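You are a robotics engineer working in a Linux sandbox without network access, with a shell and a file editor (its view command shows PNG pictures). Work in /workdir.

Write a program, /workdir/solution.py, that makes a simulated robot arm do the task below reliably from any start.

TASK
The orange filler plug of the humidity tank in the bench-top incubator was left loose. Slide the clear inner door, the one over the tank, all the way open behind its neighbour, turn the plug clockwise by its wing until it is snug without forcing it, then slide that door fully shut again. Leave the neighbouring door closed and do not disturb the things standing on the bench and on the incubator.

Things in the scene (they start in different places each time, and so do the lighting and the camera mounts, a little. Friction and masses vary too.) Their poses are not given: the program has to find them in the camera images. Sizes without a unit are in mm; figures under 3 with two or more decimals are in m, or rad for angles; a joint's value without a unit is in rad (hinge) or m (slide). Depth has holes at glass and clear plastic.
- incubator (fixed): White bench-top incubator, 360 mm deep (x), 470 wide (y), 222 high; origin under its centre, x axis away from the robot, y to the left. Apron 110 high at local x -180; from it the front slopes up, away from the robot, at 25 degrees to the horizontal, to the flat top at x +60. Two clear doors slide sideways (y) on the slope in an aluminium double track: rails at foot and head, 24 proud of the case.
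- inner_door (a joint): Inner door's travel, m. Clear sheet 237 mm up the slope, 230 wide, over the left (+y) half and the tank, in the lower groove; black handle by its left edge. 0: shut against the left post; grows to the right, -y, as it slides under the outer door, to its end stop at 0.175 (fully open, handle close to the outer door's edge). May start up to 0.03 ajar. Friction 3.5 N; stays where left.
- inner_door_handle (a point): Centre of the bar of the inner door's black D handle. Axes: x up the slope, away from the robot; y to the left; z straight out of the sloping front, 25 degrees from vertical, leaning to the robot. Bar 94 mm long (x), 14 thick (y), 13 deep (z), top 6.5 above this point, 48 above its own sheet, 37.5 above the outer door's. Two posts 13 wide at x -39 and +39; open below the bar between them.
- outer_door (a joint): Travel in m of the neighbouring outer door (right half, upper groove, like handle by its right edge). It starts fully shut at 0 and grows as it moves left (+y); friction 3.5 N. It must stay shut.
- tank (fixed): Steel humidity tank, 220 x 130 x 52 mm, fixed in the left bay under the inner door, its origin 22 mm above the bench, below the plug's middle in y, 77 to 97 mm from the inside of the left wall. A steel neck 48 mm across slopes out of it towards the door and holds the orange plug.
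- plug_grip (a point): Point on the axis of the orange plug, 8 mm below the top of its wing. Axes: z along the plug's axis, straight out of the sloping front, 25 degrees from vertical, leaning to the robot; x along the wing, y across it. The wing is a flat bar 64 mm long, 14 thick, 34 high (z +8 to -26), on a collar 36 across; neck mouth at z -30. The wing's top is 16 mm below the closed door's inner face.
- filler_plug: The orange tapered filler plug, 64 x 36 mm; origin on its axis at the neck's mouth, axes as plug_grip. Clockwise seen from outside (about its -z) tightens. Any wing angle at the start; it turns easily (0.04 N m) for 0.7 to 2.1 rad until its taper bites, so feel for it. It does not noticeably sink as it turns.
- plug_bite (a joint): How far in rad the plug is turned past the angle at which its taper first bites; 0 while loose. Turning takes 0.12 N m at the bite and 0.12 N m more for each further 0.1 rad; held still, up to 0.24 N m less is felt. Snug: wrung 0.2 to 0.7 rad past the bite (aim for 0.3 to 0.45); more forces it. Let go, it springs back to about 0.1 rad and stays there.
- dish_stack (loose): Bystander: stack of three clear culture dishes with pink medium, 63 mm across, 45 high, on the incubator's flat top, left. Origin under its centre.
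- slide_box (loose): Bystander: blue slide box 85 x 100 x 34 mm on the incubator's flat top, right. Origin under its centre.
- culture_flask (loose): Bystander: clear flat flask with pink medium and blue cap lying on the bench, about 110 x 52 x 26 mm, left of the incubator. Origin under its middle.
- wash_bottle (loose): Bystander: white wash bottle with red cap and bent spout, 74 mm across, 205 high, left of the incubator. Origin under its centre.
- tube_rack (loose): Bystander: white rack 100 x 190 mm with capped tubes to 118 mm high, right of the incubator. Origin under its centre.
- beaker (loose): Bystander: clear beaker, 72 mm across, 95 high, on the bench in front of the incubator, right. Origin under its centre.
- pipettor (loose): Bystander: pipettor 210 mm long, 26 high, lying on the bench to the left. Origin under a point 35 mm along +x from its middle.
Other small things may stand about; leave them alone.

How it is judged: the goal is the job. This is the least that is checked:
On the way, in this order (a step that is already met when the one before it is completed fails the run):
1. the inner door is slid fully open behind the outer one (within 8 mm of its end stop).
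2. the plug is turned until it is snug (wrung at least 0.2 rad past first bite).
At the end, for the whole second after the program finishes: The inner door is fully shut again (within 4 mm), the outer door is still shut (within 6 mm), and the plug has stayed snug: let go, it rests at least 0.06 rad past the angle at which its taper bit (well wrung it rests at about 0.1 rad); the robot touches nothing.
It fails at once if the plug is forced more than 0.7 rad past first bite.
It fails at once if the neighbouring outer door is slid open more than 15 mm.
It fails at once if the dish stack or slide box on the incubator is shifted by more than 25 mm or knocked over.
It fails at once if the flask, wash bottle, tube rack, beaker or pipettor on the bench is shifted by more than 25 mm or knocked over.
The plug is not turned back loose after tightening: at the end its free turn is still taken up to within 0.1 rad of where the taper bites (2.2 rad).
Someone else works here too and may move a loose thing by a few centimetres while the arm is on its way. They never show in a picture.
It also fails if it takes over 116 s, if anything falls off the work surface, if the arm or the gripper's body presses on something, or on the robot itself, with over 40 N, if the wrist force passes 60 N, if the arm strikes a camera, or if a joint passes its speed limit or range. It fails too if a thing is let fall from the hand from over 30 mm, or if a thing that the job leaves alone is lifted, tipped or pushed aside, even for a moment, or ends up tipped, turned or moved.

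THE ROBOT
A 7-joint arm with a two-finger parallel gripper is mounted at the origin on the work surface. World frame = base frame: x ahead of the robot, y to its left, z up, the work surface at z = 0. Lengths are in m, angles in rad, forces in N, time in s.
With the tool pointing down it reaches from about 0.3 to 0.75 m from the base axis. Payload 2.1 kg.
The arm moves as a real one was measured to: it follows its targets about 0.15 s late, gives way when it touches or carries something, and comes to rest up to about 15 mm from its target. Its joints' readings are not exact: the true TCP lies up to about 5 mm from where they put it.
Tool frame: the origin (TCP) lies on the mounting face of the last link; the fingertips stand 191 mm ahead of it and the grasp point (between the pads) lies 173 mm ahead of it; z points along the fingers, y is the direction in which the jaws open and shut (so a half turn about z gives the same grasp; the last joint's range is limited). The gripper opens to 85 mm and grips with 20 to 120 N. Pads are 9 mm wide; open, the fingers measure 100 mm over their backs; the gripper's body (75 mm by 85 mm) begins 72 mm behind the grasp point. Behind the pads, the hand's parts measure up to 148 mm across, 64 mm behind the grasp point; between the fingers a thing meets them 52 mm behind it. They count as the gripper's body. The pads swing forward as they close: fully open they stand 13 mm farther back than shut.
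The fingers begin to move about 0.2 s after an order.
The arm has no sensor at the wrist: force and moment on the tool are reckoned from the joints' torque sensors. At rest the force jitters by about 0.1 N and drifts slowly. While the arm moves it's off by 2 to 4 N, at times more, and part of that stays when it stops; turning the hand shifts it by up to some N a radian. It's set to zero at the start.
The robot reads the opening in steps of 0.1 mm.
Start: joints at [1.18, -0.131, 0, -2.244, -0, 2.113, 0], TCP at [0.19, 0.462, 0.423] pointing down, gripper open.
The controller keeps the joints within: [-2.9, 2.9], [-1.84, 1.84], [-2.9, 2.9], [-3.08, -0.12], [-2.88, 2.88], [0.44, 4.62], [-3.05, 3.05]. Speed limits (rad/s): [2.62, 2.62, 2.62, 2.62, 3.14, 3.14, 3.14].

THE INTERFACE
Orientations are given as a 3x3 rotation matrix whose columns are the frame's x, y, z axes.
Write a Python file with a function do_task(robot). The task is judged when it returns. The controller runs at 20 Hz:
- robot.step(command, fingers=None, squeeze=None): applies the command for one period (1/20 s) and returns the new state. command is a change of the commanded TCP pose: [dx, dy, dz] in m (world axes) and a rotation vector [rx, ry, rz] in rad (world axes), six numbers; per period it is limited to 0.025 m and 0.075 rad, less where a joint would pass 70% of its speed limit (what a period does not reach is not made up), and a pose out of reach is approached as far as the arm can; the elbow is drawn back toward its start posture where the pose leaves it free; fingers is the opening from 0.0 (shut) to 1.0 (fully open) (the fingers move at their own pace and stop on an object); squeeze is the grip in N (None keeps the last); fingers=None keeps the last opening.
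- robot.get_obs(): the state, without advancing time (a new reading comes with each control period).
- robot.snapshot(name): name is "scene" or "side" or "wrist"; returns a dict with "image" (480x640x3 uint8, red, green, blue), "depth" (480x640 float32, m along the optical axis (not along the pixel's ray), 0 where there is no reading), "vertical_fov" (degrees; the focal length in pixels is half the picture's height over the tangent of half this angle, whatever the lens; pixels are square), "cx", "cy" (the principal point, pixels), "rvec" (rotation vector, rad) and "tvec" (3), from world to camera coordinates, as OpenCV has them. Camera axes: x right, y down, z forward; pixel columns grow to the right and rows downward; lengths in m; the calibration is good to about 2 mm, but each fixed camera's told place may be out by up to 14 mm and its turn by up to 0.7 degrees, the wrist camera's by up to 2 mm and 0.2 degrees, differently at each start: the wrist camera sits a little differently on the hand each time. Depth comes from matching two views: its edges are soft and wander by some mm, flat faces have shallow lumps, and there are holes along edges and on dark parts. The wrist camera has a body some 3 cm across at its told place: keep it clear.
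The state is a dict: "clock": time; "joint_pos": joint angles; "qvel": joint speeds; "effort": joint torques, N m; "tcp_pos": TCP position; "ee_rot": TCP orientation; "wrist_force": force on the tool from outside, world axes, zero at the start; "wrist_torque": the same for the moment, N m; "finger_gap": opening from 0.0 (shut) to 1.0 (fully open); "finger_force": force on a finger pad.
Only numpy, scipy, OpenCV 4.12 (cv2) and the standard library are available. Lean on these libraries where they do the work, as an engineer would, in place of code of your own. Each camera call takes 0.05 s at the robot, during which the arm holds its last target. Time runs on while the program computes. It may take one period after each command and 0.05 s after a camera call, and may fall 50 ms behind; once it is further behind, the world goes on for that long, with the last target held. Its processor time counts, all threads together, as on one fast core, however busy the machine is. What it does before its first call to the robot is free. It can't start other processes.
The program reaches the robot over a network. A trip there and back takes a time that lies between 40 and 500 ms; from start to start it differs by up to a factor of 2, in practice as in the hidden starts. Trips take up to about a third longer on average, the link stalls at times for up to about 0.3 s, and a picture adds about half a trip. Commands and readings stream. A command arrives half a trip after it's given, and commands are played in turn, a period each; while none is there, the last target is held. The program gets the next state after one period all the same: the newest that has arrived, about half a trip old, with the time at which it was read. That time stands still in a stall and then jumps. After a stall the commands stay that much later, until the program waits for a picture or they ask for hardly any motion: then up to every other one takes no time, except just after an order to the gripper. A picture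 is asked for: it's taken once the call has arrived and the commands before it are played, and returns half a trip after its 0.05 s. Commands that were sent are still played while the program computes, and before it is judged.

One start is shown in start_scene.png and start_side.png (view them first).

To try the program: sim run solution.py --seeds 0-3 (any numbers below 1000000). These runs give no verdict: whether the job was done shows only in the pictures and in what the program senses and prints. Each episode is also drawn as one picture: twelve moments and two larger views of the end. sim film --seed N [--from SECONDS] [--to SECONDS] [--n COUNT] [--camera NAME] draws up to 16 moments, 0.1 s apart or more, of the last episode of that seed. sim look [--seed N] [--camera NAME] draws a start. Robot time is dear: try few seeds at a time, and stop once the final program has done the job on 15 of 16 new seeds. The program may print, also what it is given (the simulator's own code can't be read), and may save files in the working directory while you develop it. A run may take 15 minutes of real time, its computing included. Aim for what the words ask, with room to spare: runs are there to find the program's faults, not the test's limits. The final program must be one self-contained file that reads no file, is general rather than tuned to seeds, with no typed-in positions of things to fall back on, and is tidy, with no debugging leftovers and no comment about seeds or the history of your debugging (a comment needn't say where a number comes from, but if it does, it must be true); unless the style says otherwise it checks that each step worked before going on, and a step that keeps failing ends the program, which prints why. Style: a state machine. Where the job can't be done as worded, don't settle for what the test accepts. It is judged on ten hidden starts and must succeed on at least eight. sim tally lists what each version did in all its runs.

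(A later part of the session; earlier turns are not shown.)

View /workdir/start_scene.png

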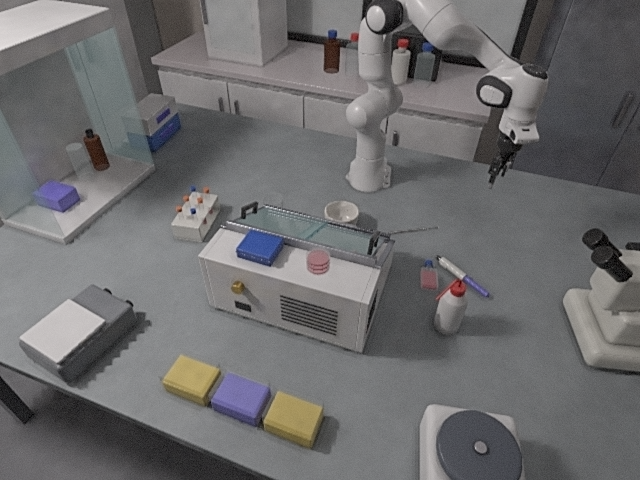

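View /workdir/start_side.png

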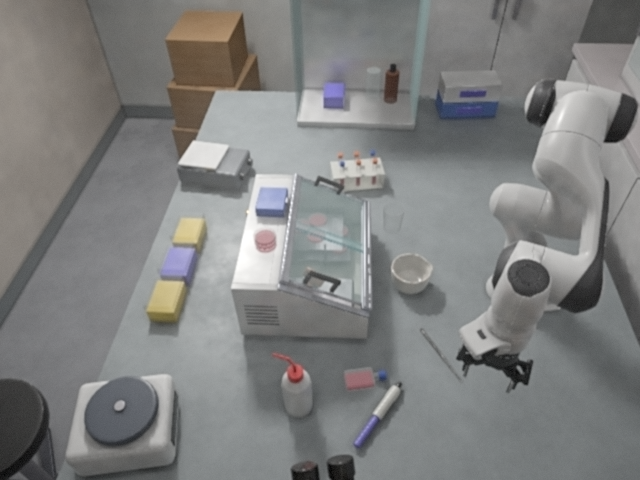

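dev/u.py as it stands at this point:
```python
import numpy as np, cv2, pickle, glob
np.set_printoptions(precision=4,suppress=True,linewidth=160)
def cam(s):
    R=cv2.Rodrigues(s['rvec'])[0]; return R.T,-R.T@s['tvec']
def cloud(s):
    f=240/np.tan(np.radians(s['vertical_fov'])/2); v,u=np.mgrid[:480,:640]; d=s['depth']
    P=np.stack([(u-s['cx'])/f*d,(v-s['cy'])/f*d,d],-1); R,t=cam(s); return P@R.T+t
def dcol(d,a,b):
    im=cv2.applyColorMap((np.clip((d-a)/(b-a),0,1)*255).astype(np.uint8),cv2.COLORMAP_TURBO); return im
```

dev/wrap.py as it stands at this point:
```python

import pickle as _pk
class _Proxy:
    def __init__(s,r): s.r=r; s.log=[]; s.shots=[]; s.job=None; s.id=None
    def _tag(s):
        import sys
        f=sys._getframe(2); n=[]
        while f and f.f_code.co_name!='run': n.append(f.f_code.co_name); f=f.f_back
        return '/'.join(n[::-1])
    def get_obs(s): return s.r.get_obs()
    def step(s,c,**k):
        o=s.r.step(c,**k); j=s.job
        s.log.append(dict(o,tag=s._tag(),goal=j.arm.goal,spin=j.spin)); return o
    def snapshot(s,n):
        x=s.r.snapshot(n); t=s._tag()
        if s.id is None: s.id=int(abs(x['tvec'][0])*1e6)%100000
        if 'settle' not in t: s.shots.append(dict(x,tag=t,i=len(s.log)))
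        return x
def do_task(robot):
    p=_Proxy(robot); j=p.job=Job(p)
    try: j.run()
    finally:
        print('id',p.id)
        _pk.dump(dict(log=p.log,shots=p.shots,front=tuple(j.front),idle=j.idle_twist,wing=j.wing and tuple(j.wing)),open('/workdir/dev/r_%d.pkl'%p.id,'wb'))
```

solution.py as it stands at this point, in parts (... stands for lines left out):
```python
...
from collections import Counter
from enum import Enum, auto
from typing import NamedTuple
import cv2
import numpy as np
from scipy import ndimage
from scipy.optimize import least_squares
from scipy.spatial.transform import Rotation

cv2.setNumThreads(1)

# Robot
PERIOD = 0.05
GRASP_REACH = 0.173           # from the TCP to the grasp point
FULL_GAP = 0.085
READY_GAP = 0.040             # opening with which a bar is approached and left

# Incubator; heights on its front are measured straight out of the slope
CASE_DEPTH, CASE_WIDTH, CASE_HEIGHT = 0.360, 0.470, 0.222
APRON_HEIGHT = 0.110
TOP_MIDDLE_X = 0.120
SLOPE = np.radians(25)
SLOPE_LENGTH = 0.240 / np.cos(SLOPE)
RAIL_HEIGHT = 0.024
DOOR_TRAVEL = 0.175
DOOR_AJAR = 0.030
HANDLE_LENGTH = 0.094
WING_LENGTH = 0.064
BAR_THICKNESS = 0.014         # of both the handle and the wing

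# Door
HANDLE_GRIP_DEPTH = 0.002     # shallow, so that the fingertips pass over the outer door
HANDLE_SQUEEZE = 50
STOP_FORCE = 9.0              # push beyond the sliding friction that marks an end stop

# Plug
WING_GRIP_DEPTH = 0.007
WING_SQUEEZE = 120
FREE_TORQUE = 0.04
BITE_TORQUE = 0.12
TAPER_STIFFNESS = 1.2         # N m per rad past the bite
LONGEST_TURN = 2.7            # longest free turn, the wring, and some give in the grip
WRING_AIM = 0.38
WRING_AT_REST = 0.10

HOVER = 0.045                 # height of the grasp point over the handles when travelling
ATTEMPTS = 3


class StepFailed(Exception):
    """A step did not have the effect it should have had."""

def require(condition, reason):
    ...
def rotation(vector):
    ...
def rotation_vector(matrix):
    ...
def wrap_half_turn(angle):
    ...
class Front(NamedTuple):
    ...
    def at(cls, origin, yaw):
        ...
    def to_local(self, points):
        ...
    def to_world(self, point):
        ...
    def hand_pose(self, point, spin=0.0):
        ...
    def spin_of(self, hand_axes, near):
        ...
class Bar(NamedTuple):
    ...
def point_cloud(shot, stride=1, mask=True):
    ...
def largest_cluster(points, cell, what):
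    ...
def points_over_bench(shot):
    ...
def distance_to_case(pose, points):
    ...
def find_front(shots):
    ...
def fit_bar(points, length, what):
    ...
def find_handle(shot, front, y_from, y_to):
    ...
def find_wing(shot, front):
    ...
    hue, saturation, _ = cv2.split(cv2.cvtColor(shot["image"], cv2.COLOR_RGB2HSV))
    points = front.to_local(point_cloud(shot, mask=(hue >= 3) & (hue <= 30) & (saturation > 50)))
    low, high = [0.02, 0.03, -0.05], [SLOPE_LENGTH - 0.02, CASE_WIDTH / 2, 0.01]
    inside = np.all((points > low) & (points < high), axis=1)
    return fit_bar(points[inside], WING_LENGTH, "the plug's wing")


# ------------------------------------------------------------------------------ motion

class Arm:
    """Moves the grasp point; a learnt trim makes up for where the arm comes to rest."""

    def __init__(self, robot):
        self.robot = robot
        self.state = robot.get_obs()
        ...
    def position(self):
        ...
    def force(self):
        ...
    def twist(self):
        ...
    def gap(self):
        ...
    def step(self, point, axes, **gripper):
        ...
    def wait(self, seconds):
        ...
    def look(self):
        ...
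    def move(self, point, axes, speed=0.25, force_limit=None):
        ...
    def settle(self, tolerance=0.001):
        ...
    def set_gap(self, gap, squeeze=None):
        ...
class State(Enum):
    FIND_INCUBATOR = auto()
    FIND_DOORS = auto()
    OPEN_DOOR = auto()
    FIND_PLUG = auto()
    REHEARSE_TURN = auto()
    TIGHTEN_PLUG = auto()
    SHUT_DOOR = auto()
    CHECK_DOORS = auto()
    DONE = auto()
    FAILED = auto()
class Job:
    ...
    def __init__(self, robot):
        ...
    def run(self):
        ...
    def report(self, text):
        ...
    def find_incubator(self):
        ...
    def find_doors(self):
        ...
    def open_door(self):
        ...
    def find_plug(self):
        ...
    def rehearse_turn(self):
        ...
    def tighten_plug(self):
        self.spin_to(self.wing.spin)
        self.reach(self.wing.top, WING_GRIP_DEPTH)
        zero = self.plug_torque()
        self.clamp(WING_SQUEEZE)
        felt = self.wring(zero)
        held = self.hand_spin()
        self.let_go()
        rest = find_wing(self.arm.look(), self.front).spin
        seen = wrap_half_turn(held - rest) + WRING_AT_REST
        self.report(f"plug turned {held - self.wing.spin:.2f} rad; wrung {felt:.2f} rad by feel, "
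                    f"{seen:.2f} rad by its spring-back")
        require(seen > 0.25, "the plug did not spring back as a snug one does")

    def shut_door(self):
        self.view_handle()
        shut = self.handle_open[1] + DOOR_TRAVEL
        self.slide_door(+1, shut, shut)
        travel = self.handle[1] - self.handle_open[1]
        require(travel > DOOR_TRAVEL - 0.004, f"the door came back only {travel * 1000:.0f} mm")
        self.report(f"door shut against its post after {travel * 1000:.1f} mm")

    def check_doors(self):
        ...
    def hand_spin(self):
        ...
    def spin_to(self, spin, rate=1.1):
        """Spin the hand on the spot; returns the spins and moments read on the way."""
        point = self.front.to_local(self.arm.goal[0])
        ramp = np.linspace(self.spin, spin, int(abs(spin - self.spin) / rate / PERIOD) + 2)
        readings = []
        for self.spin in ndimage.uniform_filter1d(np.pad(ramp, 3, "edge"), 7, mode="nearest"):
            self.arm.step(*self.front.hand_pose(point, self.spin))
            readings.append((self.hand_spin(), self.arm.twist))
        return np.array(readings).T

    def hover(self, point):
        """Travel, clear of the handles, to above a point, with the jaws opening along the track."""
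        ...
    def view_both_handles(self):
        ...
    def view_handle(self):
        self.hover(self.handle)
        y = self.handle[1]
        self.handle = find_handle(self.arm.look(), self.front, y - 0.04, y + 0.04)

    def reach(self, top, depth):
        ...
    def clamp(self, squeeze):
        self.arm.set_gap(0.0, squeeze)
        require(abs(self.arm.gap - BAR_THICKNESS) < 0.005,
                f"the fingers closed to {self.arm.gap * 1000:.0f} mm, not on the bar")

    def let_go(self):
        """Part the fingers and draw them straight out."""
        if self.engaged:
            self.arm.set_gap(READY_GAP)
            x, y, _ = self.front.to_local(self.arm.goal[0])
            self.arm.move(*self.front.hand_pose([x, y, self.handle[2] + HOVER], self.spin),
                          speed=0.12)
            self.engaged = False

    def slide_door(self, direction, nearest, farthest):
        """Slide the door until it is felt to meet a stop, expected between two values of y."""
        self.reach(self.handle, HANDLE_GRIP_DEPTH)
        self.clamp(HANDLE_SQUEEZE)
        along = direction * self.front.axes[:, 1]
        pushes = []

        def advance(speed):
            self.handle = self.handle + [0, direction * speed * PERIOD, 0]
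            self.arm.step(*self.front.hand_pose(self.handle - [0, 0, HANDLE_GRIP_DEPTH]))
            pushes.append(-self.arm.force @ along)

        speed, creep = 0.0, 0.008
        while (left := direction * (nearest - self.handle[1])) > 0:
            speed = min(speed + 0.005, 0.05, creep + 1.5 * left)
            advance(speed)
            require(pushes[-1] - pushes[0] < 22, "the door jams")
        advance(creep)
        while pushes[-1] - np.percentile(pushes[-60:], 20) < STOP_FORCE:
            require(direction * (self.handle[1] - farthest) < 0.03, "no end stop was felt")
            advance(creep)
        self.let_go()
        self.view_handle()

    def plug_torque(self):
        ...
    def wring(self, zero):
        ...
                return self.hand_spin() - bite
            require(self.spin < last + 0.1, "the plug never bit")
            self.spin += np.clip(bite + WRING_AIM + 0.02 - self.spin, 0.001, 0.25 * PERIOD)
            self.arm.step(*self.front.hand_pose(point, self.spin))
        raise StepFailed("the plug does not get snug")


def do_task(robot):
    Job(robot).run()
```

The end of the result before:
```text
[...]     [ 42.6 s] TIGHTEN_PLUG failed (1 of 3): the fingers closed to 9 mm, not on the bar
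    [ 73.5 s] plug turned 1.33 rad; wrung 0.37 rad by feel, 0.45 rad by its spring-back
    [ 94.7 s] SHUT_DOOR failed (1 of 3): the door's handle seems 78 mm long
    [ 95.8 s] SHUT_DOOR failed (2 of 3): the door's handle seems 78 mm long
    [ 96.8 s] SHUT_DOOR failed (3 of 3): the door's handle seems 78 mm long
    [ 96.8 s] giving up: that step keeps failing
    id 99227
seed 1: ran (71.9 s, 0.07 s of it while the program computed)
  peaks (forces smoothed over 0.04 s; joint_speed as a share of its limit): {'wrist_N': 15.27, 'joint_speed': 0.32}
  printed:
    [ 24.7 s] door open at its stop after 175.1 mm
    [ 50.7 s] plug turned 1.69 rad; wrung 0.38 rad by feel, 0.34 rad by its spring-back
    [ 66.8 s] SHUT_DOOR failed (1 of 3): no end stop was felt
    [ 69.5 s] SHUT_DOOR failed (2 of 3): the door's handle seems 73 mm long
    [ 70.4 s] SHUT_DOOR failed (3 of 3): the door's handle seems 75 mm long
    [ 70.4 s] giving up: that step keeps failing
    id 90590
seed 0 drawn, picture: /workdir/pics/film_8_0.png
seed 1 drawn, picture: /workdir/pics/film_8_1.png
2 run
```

```bash
cd /workdir/dev; cat > a2.py <<'E'
import sys; sys.path.insert(0,'..')
from u import *
from solution import *
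def load(i):
    d=pickle.load(open(f'r_{i}.pkl','rb')); return d,Front(*d['front'])
def gp(l): return l['tcp_pos']+.173*l['ee_rot'][:,2]
def plot(series,w=900,h=300,title=''):
    im=np.full((h,w,3),255,np.uint8); X=np.concatenate([s[0] for s in series]);Y=np.concatenate([s[1] for s in series])
    x0,x1,y0,y1=X.min(),X.max(),Y.min(),Y.max()
    fx=lambda x:50+(x-x0)/(x1-x0)*(w-60); fy=lambda y:h-20-(y-y0)/(y1-y0)*(h-35)
    def ticks(a,b):
        s=10**np.floor(np.log10((b-a)/4)); s*=5 if (b-a)/s>25 else 2 if (b-a)/s>12 else 1; return np.arange(np.ceil(a/s),b/s)*s
    for t in ticks(x0,x1): cv2.line(im,(int(fx(t)),0),(int(fx(t)),h-15),(220,)*3); cv2.putText(im,'%g'%round(t,4),(int(fx(t))-10,h-3),0,.35,(0,0,0))
    for t in ticks(y0,y1): cv2.line(im,(45,int(fy(t))),(w,int(fy(t))),(220,)*3); cv2.putText(im,'%g'%round(t,4),(2,int(fy(t))+3),0,.35,(0,0,0))
    for s,c in zip(series,[(0,0,220),(0,150,0),(220,0,0),(0,0,0),(200,0,200)]): cv2.polylines(im,[np.c_[fx(np.array(s[0])),fy(np.array(s[1]))].astype(np.int32)],0,c,1,16)
    cv2.putText(im,title,(60,14),0,.45,(0,0,0)); return im
if __name__=='__main__':
  rows=[];ims=[]
  for i in sys.argv[1:]:
    d,F=load(i); L=d['log']; prev=None
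    for l in L:
        t='/'.join([x for x in l['tag'].split('/') if x not in('step','wait','look')])
        if t!=prev: print('%.1f'%l['clock'],t,'gap %.1f'%(l['finger_gap']*85),F.to_local(gp(l))*1000); prev=t
    r=[]
    for k in('open_door','shut_door'):
        S=[l for l in L if l['tag'].startswith(k) and any(x in l['tag'] for x in('advance','set_gap'))]
        t=[l['clock'] for l in S]; f=np.array([l['wrist_force']@F.axes for l in S]); f-=f[0]
        r.append(plot([(t,f[:,j]) for j in range(3)]+[(t,[F.to_local(gp(l))[1]*100 for l in S]),(t,[F.to_local(l['goal'][0])[1]*100 for l in S])],title=k))
    rows.append(np.hstack(r))
    S=[l for l in L if 'wring' in l['tag']]; sp=[F.spin_of(l['ee_rot'],l['spin']) for l in S]; f=np.array([l['wrist_force']@F.axes for l in S])
    rows.append(np.hstack([plot([(sp,[-l['wrist_torque']@l['ee_rot'][:,2] for l in S]),d['idle']]),plot([(sp,f[:,j]-f[0,j]) for j in range(3)]+[(sp,[l['finger_gap']*85 for l in S])])]))
    for s in d['shots']:
        if 'set_gap' in s['tag'] or 'incub' in s['tag']: continue
        im=s['image'][...,::-1].copy(); cv2.putText(im,s['tag'],(5,20),0,.7,(0,255,255),2); ims.append(cv2.resize(im,(400,300),interpolation=3))
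  cv2.imwrite('o.png',np.vstack(rows))
  while len(ims)%5: ims.append(ims[0]*0)
  cv2.imwrite('o2.png',np.vstack([np.hstack(ims[k:k+5]) for k in range(0,len(ims),5)]))
E
python3 a2.py 99227 90590 | tail -45
```

View /workdir/dev/o.png

View /workdir/dev/o2.png

```text
6.5 open_door/slide_door/reach gap 85.0 [150.3277 203.8762 102.4413]
6.5 open_door/slide_door/reach/move gap 85.0 [150.3283 203.8753 102.4432]
6.8 open_door/slide_door/reach/settle gap 85.0 [150.3312 203.8636 102.4424]
8.2 open_door/slide_door/reach/move gap 40.0 [153.1859 206.6709  88.326 ]
9.5 open_door/slide_door/reach/settle gap 40.0 [150.7974 206.0426  64.8522]
10.9 open_door/slide_door/clamp/set_gap gap 40.0 [152.8067 206.8427  58.343 ]
11.9 open_door/slide_door/advance gap 11.5 [153.0423 207.3947  58.6361]
22.1 open_door/slide_door/let_go/set_gap gap 11.5 [155.8586  33.4905  57.4161]
23.2 open_door/slide_door/let_go/move gap 40.0 [155.647   20.7077  55.5962]
23.8 open_door/slide_door/view_handle/hover/move gap 40.0 [159.4742  20.4255  64.7558]
24.0 open_door/slide_door/view_handle gap 40.0 [166.4854  13.545   89.7545]
24.8 find_plug/hover/move gap 40.0 [163.2982  10.2922 100.9093]
25.6 find_plug gap 40.0 [165.697  104.6798  95.7861]
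26.3 rehearse_turn/hover/move gap 40.0 [163.6768 137.8396  97.3158]
26.5 rehearse_turn/spin_to gap 40.0 [163.6771 137.8132  97.3165]
27.1 rehearse_turn gap 40.0 [162.6123 136.4598  96.7769]
28.0 rehearse_turn/spin_to gap 40.0 [162.6134 136.4596  96.7783]
32.2 rehearse_turn gap 40.0 [162.1402 136.3313  96.4791]
33.0 tighten_plug/spin_to gap 40.0 [162.129  136.3303  96.4512]
33.4 tighten_plug/reach gap 40.0 [162.1378 136.9583  96.4847]
33.4 tighten_plug/reach/move gap 40.0 [162.1492 137.1022  96.5078]
34.6 tighten_plug/reach/settle gap 40.0 [150.9036 136.8585  33.3423]
35.4 tighten_plug/reach/move gap 40.0 [155.0211 136.865   17.3594]
36.8 tighten_plug/reach/settle gap 40.0 [153.1457 136.8116 -11.637 ]
38.2 tighten_plug/clamp/set_gap gap 40.0 [154.4899 137.6078 -16.5319]
39.2 tighten_plug/wring gap 9.2 [154.9785 137.9214 -16.1897]
47.4 tighten_plug/let_go/set_gap gap 9.2 [153.4647 137.7787 -16.2077]
48.5 tighten_plug/let_go/move gap 40.0 [155.4097 137.7313 -16.4392]
50.1 tighten_plug gap 40.0 [169.8445 140.6124  85.727 ]
50.8 shut_door/view_handle/hover/spin_to gap 40.0 [166.6735 140.4982  96.3887]
51.8 shut_door/view_handle/hover/move gap 40.0 [166.7676 137.8658  96.4322]
52.5 shut_door/view_handle gap 40.0 [164.3597  71.2704  97.5433]
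53.3 shut_door/slide_door/reach gap 40.0 [161.2707  29.0777 101.906 ]
53.3 shut_door/slide_door/reach/move gap 40.0 [161.2715  29.0802 101.9064]
53.6 shut_door/slide_door/reach/settle gap 40.0 [161.2616  29.2332 101.837 ]
54.4 shut_door/slide_door/reach/move gap 40.0 [157.5519  31.8001  84.8724]
55.6 shut_door/slide_door/reach/settle gap 40.0 [154.9407  33.1997  61.3153]
57.8 shut_door/slide_door/clamp/set_gap gap 40.0 [156.3838  32.9315  56.2562]
58.8 shut_door/slide_door/advance gap 11.6 [156.4778  35.3163  56.5505]
66.9 let_go/set_gap gap 11.6 [153.6678 211.5601  58.0441]
68.0 let_go/move gap 40.0 [154.3114 224.2538  55.7812]
68.6 shut_door/view_handle/hover/move gap 40.0 [161.3512 224.6359  67.2968]
68.8 shut_door/view_handle gap 40.0 [168.5275 232.6298  92.9532]
69.6 shut_door/view_handle/hover/move gap 40.0 [165.3917 233.814   99.576 ]
69.8 shut_door/view_handle gap 40.0 [165.3942 233.814   99.5788]
```

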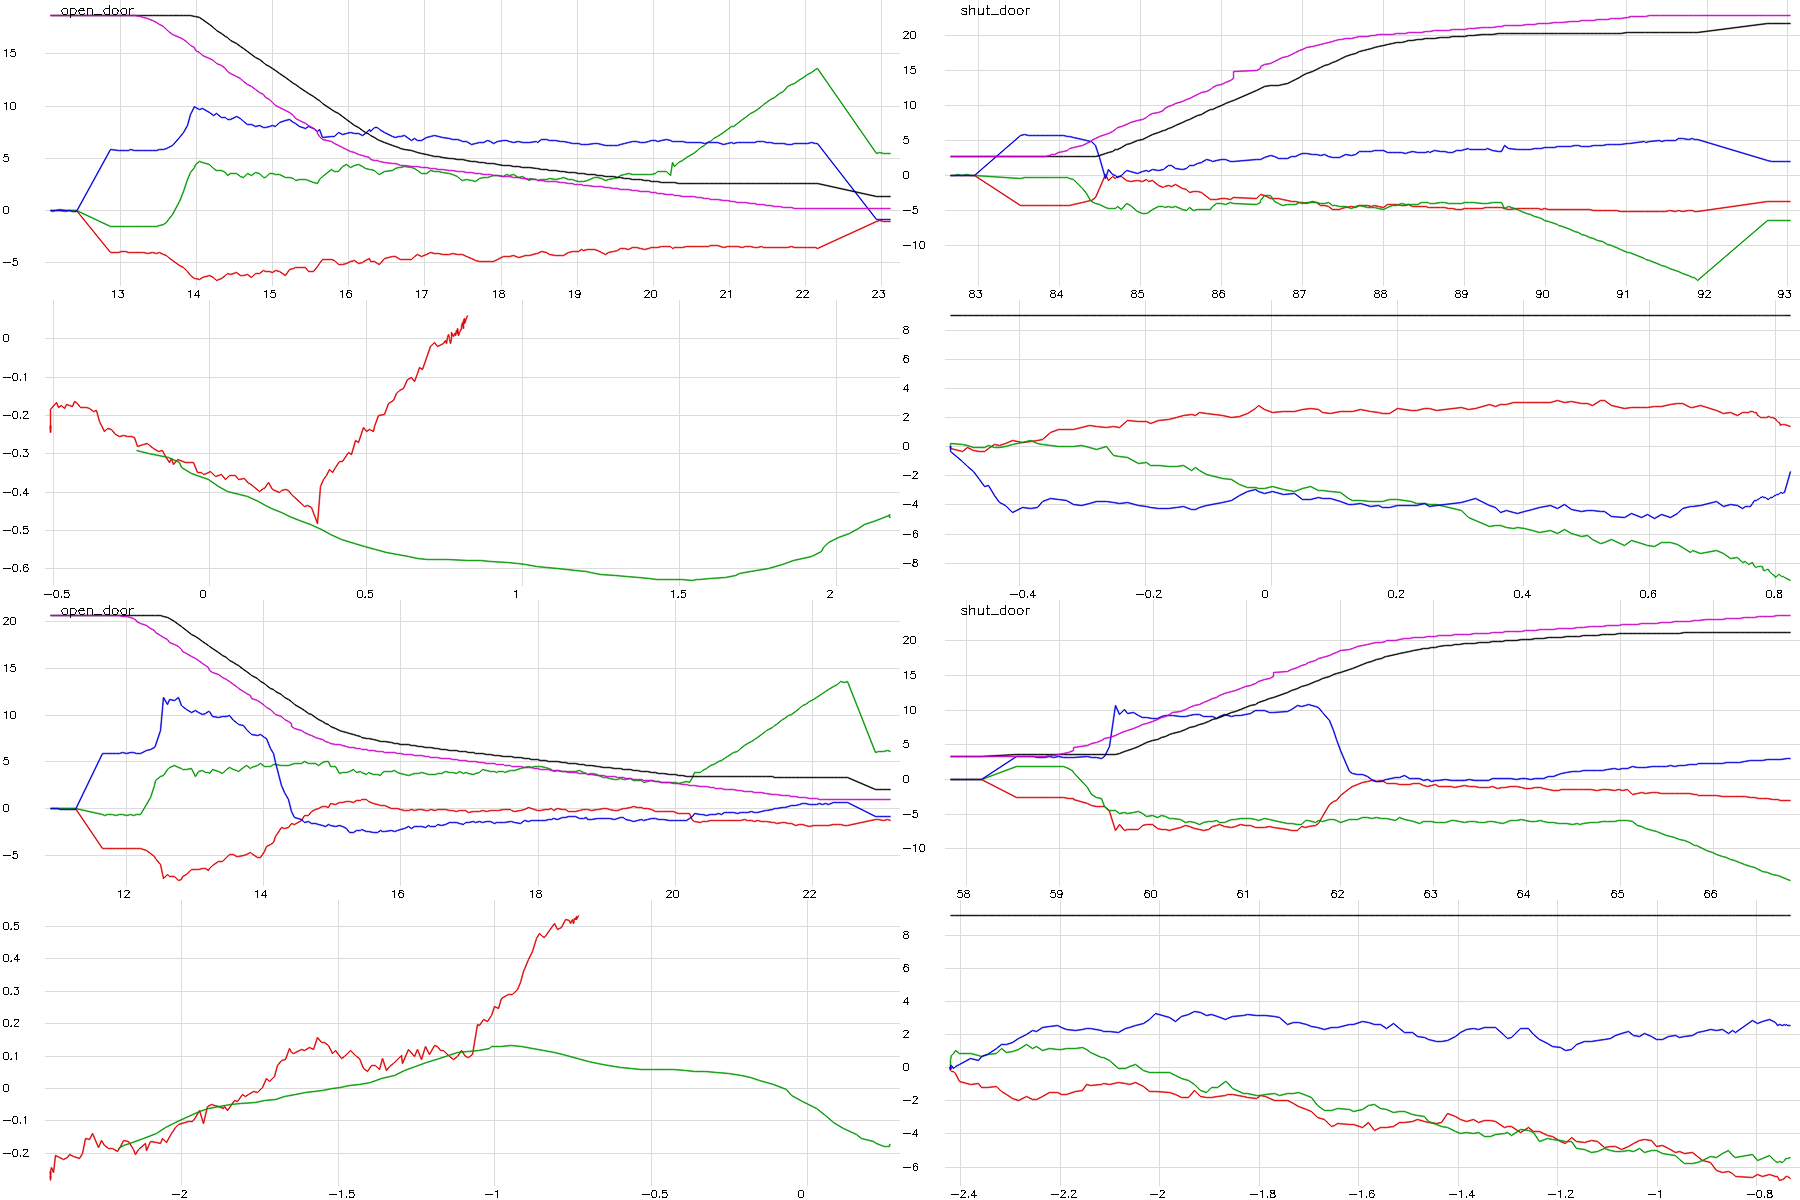

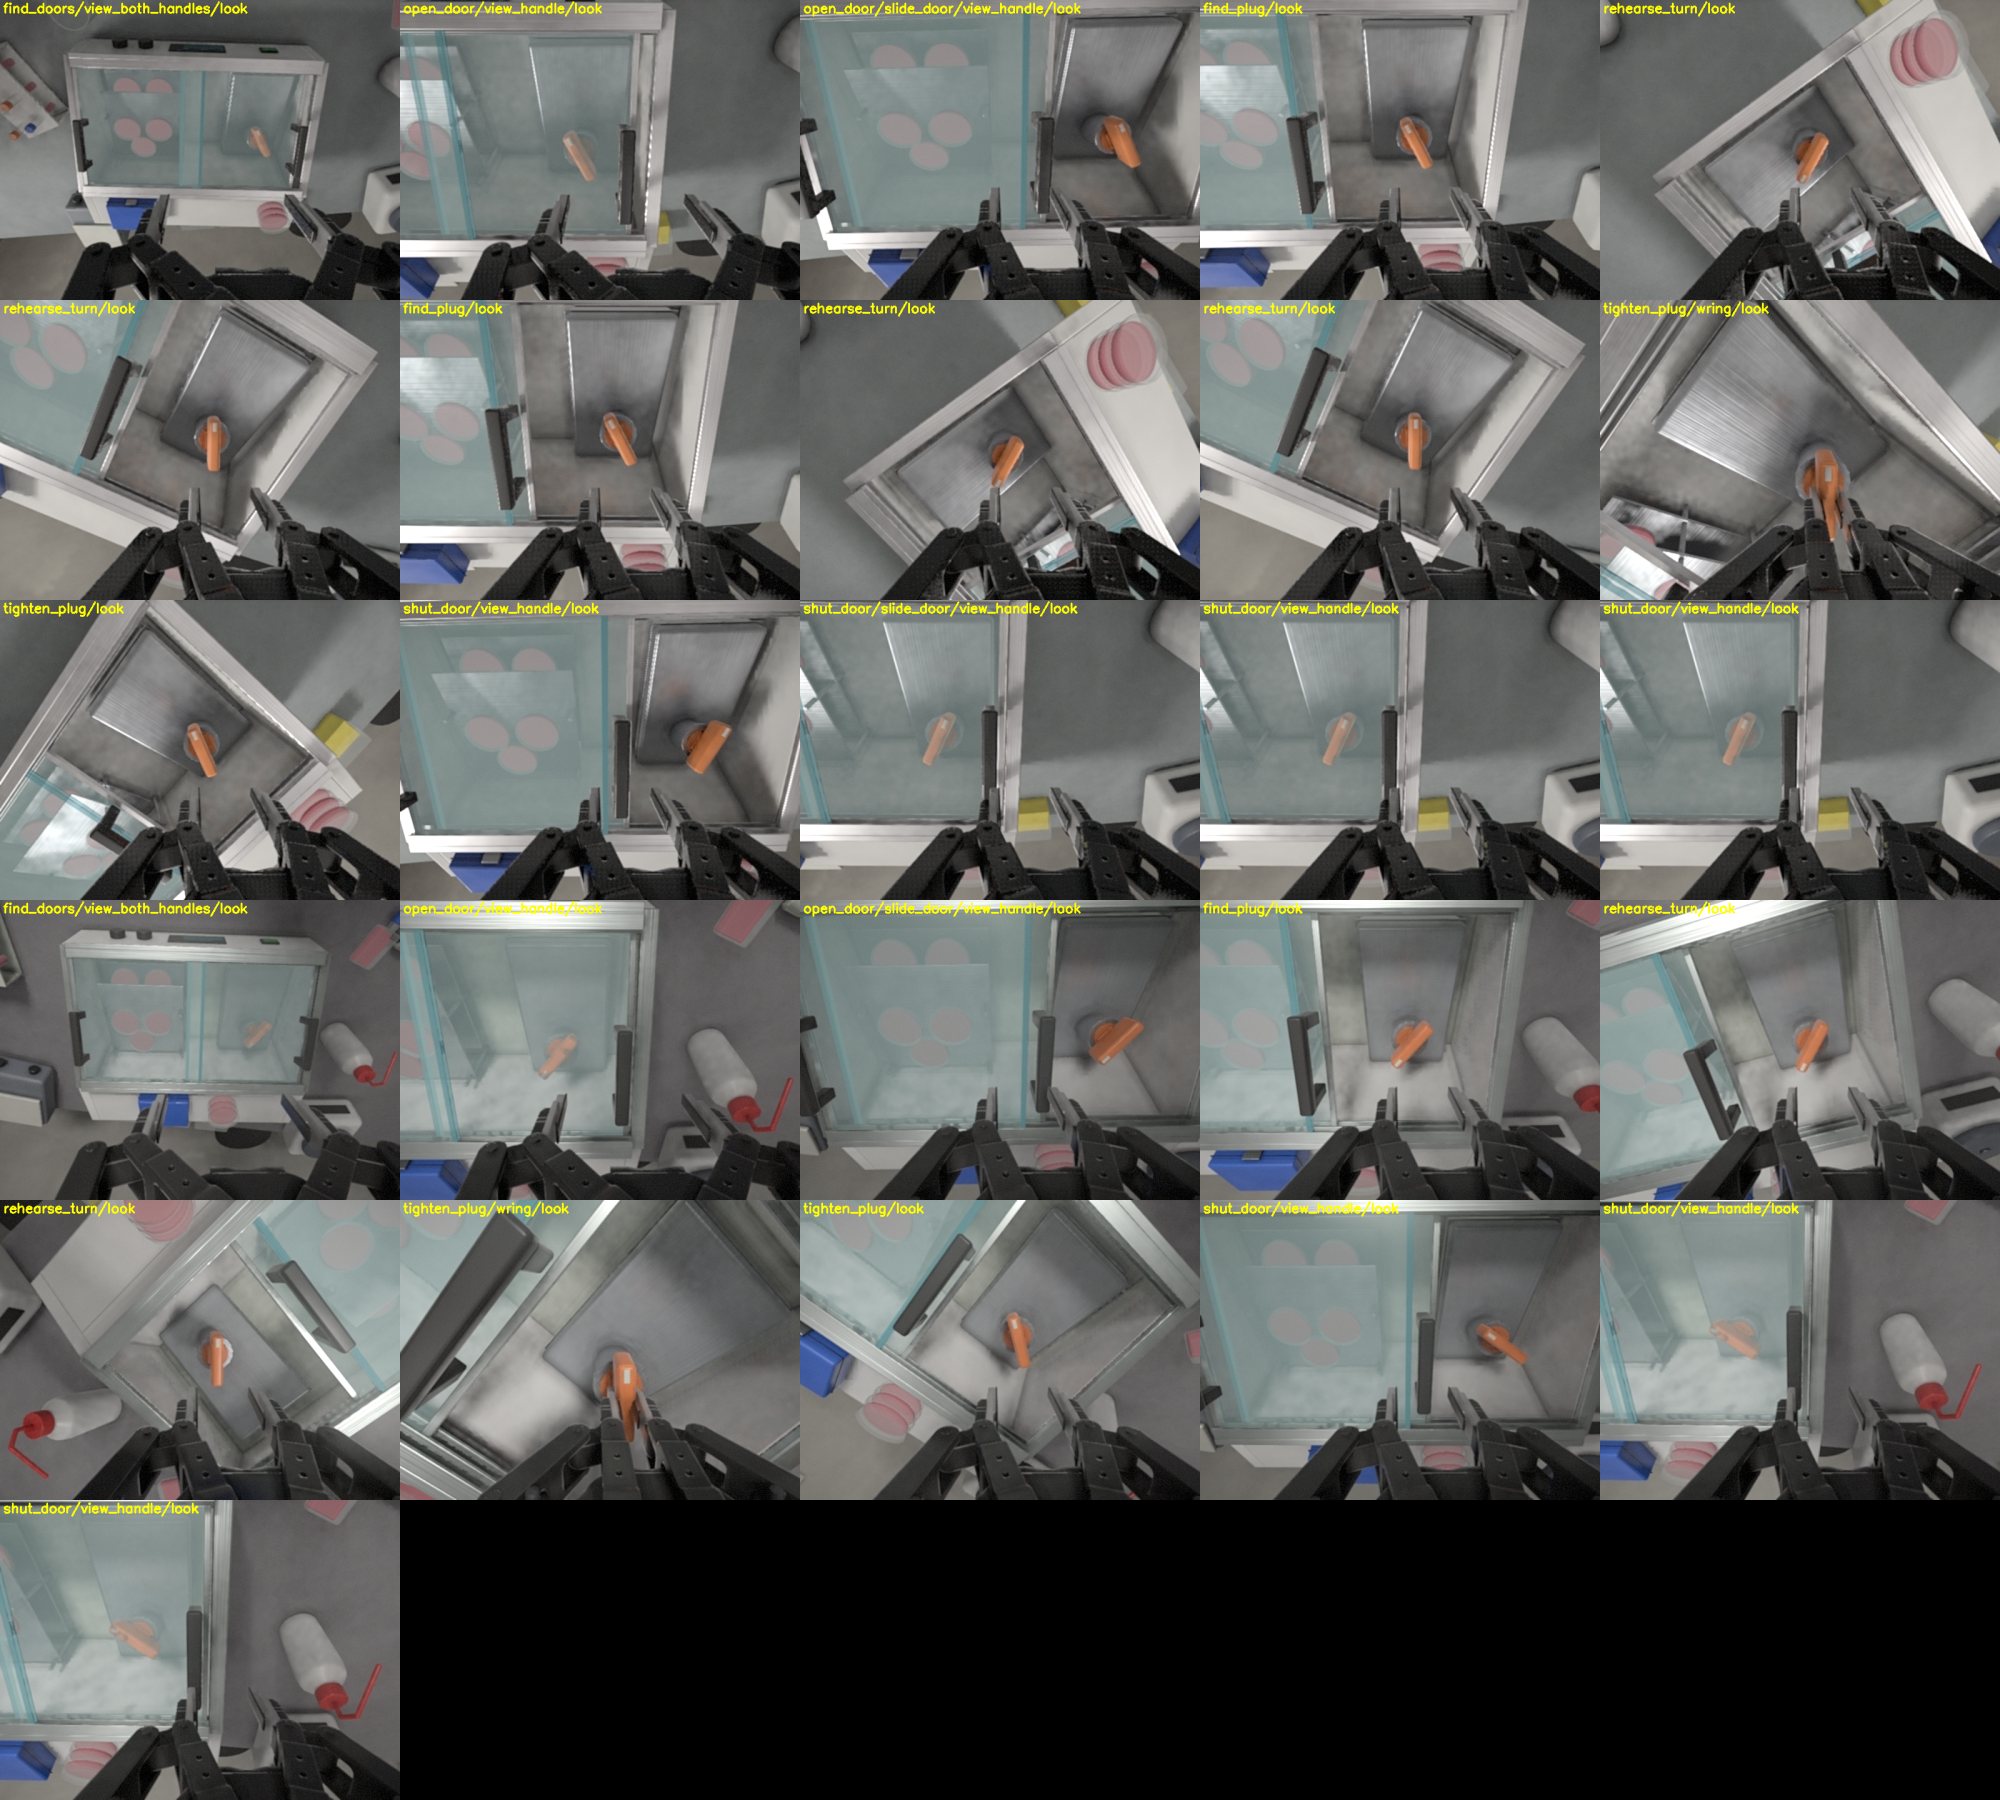

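```bash
cd /workdir; cat > dev/ed.py <<'E'
s=open('solution.py').read()
def rep(a,b):
    global s
    assert s.count(a)==1,a
    s=s.replace(a,b)
def between(a,b,new):
    global s
    i=s.index(a); j=s.index(b,i); s=s[:i]+new+s[j:]
rep("READY_GAP = 0.040 ","READY_GAP = 0.046 ")
rep("STOP_FORCE = 9.0              # push beyond the sliding friction that marks an end stop",
"""DOOR_FRICTION = 3.5
STOP_FORCE = 5.5              # rise in the push, with the door standing, that marks a stop""")
rep("LONGEST_TURN = 2.7 ","LONGEST_TURN = 2.6 ")
rep("WRING_AIM = 0.38\n","WRING_AIM = 0.40              # turn of the hand past the bite; the grip gives a little of it\n")
rep("HOVER = 0.045 ","HOVER = 0.060 ")
rep('''# ------------------------------------------------------------------------------ motion
''','''def find_bite(spins, torques):
    """The spin at which the taper bit; about the latest spin while the plug is still loose.

    The moment reading wanders slowly, so the misfit is whitened before it is summed: the
    step and the change of slope at the bite then count for more than the level does.
    """
    memory = 0.85
    candidates = np.arange(spins[0] - WRING_AT_REST, spins[-1] + 0.01, 0.005)
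    wrung = spins - candidates[:, None]
    misfit = torques - np.where(wrung > 0, BITE_TORQUE + TAPER_STIFFNESS * wrung, FREE_TORQUE)
    cost = ((1 - memory ** 2) * misfit[:, 0] ** 2
            + np.sum((misfit[:, 1:] - memory * misfit[:, :-1]) ** 2, axis=1))
    return candidates[cost.argmin()]


# ------------------------------------------------------------------------------ motion
''')
between("        zero = self.plug_torque()","    def shut_door",'''        self.clamp(WING_SQUEEZE)
        bite = self.wring()
        held = self.hand_spin()
        self.let_go()
        spring_back = wrap_half_turn(held - find_wing(self.arm.look(), self.front).spin)
        require(spring_back > 0.15, f"the plug sprang back only {spring_back:.2f} rad: not snug")
        self.report(f"plug bit after {bite - self.wing.spin:.2f} rad, was wrung "
                    f"{held - bite:.2f} rad and sprang back {spring_back:.2f} rad")

''')
rep('''        readings = []
        for self.spin in ndimage.uniform_filter1d(np.pad(ramp, 3, "edge"), 7, mode="nearest"):
            self.arm.step(*self.front.hand_pose(point, self.spin))
            readings.append((self.hand_spin(), self.arm.twist))
''','''        readings = []
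        for eased in ndimage.uniform_filter1d(np.pad(ramp, (3, 25), "edge"), 7, mode="nearest"):
            self.spin = eased
            self.arm.step(*self.front.hand_pose(point, eased))
            readings.append((self.hand_spin(), self.arm.twist))
            if np.isclose(eased, spin) and abs(self.hand_spin() - spin) < 0.06:
                break
''')
rep('''        self.hover(self.handle)
        y =''','''        """Measure the handle from a little up the slope, where the fingers do not hide it."""
        self.hover(self.handle + [0.035, 0, 0])
        y =''')
rep("require(abs(self.arm.gap - BAR_THICKNESS) < 0.005,","require(0.4 < self.arm.gap / BAR_THICKNESS < 1.3,  # a hard grip reads thin")
rep('''            x, y, _ = self.front.to_local(self.arm.goal[0])
            self.arm.move(*self.front.hand_pose([x, y, self.handle[2] + HOVER], self.spin),
                          speed=0.12)
''','''            x, y, z = self.front.to_local(self.arm.goal[0])
            for height, speed in ((z + 0.03, 0.05), (self.handle[2] + HOVER, 0.15)):
                self.arm.move(*self.front.hand_pose([x, y, height], self.spin), speed=speed)
''')
between("        self.clamp(HANDLE_SQUEEZE)","def do_task",'''        idle_force = self.arm.force
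        self.clamp(HANDLE_SQUEEZE)
        x, y, z = self.handle - [0, 0, HANDLE_GRIP_DEPTH]
        along = direction * self.front.axes[:, 1]
        places, pushes = [], []
        speed, stopped = 0.0, False
        while not stopped and direction * (y - farthest) < 0.05:
            speed = min(speed + 0.005, 0.05, 0.015 + 2 * max(direction * (nearest - y), 0))
            y += direction * speed * PERIOD
            self.arm.step(*self.front.hand_pose([x, y, z]))
            places.append(self.arm.position @ along)
            pushes.append((idle_force - self.arm.force) @ along)
            on_arrival = pushes[np.argmax(np.array(places) > places[-1] - 0.002)]
            stopped = pushes[-1] > max(on_arrival, DOOR_FRICTION) + STOP_FORCE
        # Ease the push, so that the arm does not spring forward when the fingers part.
        y = self.front.to_local(self.arm.position)[1]
        self.handle = np.array([x, y, self.handle[2]])
        self.arm.move(*self.front.hand_pose([x, y + direction * 0.004, z]), speed=0.06)
        require(stopped, "no end stop was felt")
        self.let_go()
        self.view_handle()

    def wring(self):
        """Turn the held plug clockwise to WRING_AIM past its bite; returns the bite's spin."""
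        point = self.front.to_local(self.arm.goal[0])
        first = bite = self.hand_spin()
        spins, torques = [], []
        for _ in range(round(20 / PERIOD)):
            spin = self.hand_spin()
            if spin > (spins[-1] if spins else first) + 0.005:
                spins.append(spin)
                torques.append(self.arm.twist - np.interp(spin, *self.idle_twist))
                bite = find_bite(np.array(spins), np.array(torques))
            if spin - bite > WRING_AIM - 0.02:
                self.arm.look()
                return bite
            require(spin < first + LONGEST_TURN, "the plug never bit")
            # The command only creeps once it is at the aim, so late readings cannot force the plug.
            self.spin += np.clip(bite + WRING_AIM - self.spin, 0.02 * PERIOD, 0.25 * PERIOD)
            self.arm.step(*self.front.hand_pose(point, self.spin))
        raise StepFailed("the plug does not turn")


''')
open('solution.py','w').write(s)
E
python3 dev/ed.py
sed -i "s/print('id',p.id)/q=np.array([l['joint_pos'] for l in p.log]); print('id',p.id,'q',q.min(0).round(2),q.max(0).round(2))/" dev/wrap.py
rm dev/r_*; cat solution.py dev/wrap.py > dev/t.py; sim run dev/t.py --seeds 2-5; cd dev; python3 a2.py $(ls r_*|tr -dc '0-9\n') >log.txt
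```

View /workdir/dev/o.png

```text
seed 2: ran (77.79 s, 0.1 s of it while the program computed)
  peaks (forces smoothed over 0.04 s; joint_speed as a share of its limit): {'wrist_N': 17.6, 'joint_speed': 0.34}
  printed:
    [ 22.6 s] door open at its stop after 159.8 mm
    [ 52.8 s] plug bit after 1.27 rad, was wrung 0.39 rad and sprang back 0.28 rad
    [ 74.3 s] door shut against its post after 176.0 mm
    [ 76.3 s] job done
    id 16904 q [-0.15 -0.8  -0.26 -2.55 -0.38  2.03 -0.65] [ 1.18  0.14  0.25 -2.23  0.    2.9   1.84]
seed 3: ran (81.03 s, 0.08 s of it while the program computed)
  peaks (forces smoothed over 0.04 s; joint_speed as a share of its limit): {'wrist_N': 16.52, 'joint_speed': 0.32}
  printed:
    [ 25.0 s] door open at its stop after 166.6 mm
    [ 55.2 s] plug bit after 1.07 rad, was wrung 0.39 rad and sprang back 0.28 rad
    [ 77.3 s] door shut against its post after 176.5 mm
    [ 79.4 s] job done
    id 27151 q [-0.19 -0.88 -0.38 -2.6  -0.27  2.01 -1.29] [ 1.18  0.05  0.23 -2.24  0.21  2.97  1.2 ]
seed 4: ran (79.54 s)
  peaks (forces smoothed over 0.04 s; joint_speed as a share of its limit): {'wrist_N': 14.63, 'joint_speed': 0.33}
  printed:
    [ 23.5 s] door open at its stop after 154.1 mm
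    [ 55.9 s] plug bit after 1.36 rad, was wrung 0.40 rad and sprang back 0.30 rad
    [ 75.8 s] door shut against its post after 176.1 mm
    [ 77.9 s] job done
    id 83164 q [-0.12 -0.8  -0.36 -2.56 -0.28  2.04 -1.51] [ 1.18  0.18  0.14 -2.23  0.14  2.92  1.03]
seed 5: ran (110.62 s, 0.06 s of it while the program computed)
  peaks (forces smoothed over 0.04 s; joint_speed as a share of its limit): {'wrist_N': 15.25, 'joint_speed': 0.33}
  printed:
    [ 24.6 s] door open at its stop after 161.9 mm
    [ 56.1 s] TIGHTEN_PLUG failed (1 of 3): the plug sprang back only 0.15 rad: not snug
    [ 84.1 s] plug bit after -0.09 rad, was wrung 0.39 rad and sprang back 0.28 rad
    [106.7 s] door shut against its post after 176.4 mm
    [109.0 s] job done
    id 42357 q [-0.2  -0.83 -0.42 -2.57 -0.24  2.04 -1.23] [ 1.18  0.06  0.27 -2.24  0.3   2.96  2.56]
seed 2 drawn, picture: /workdir/pics/film_12_2.png
seed 3 drawn, picture: /workdir/pics/film_12_3.png
seed 4 drawn, picture: /workdir/pics/film_12_4.png
seed 5 drawn, picture: /workdir/pics/film_12_5.png
4 run
```

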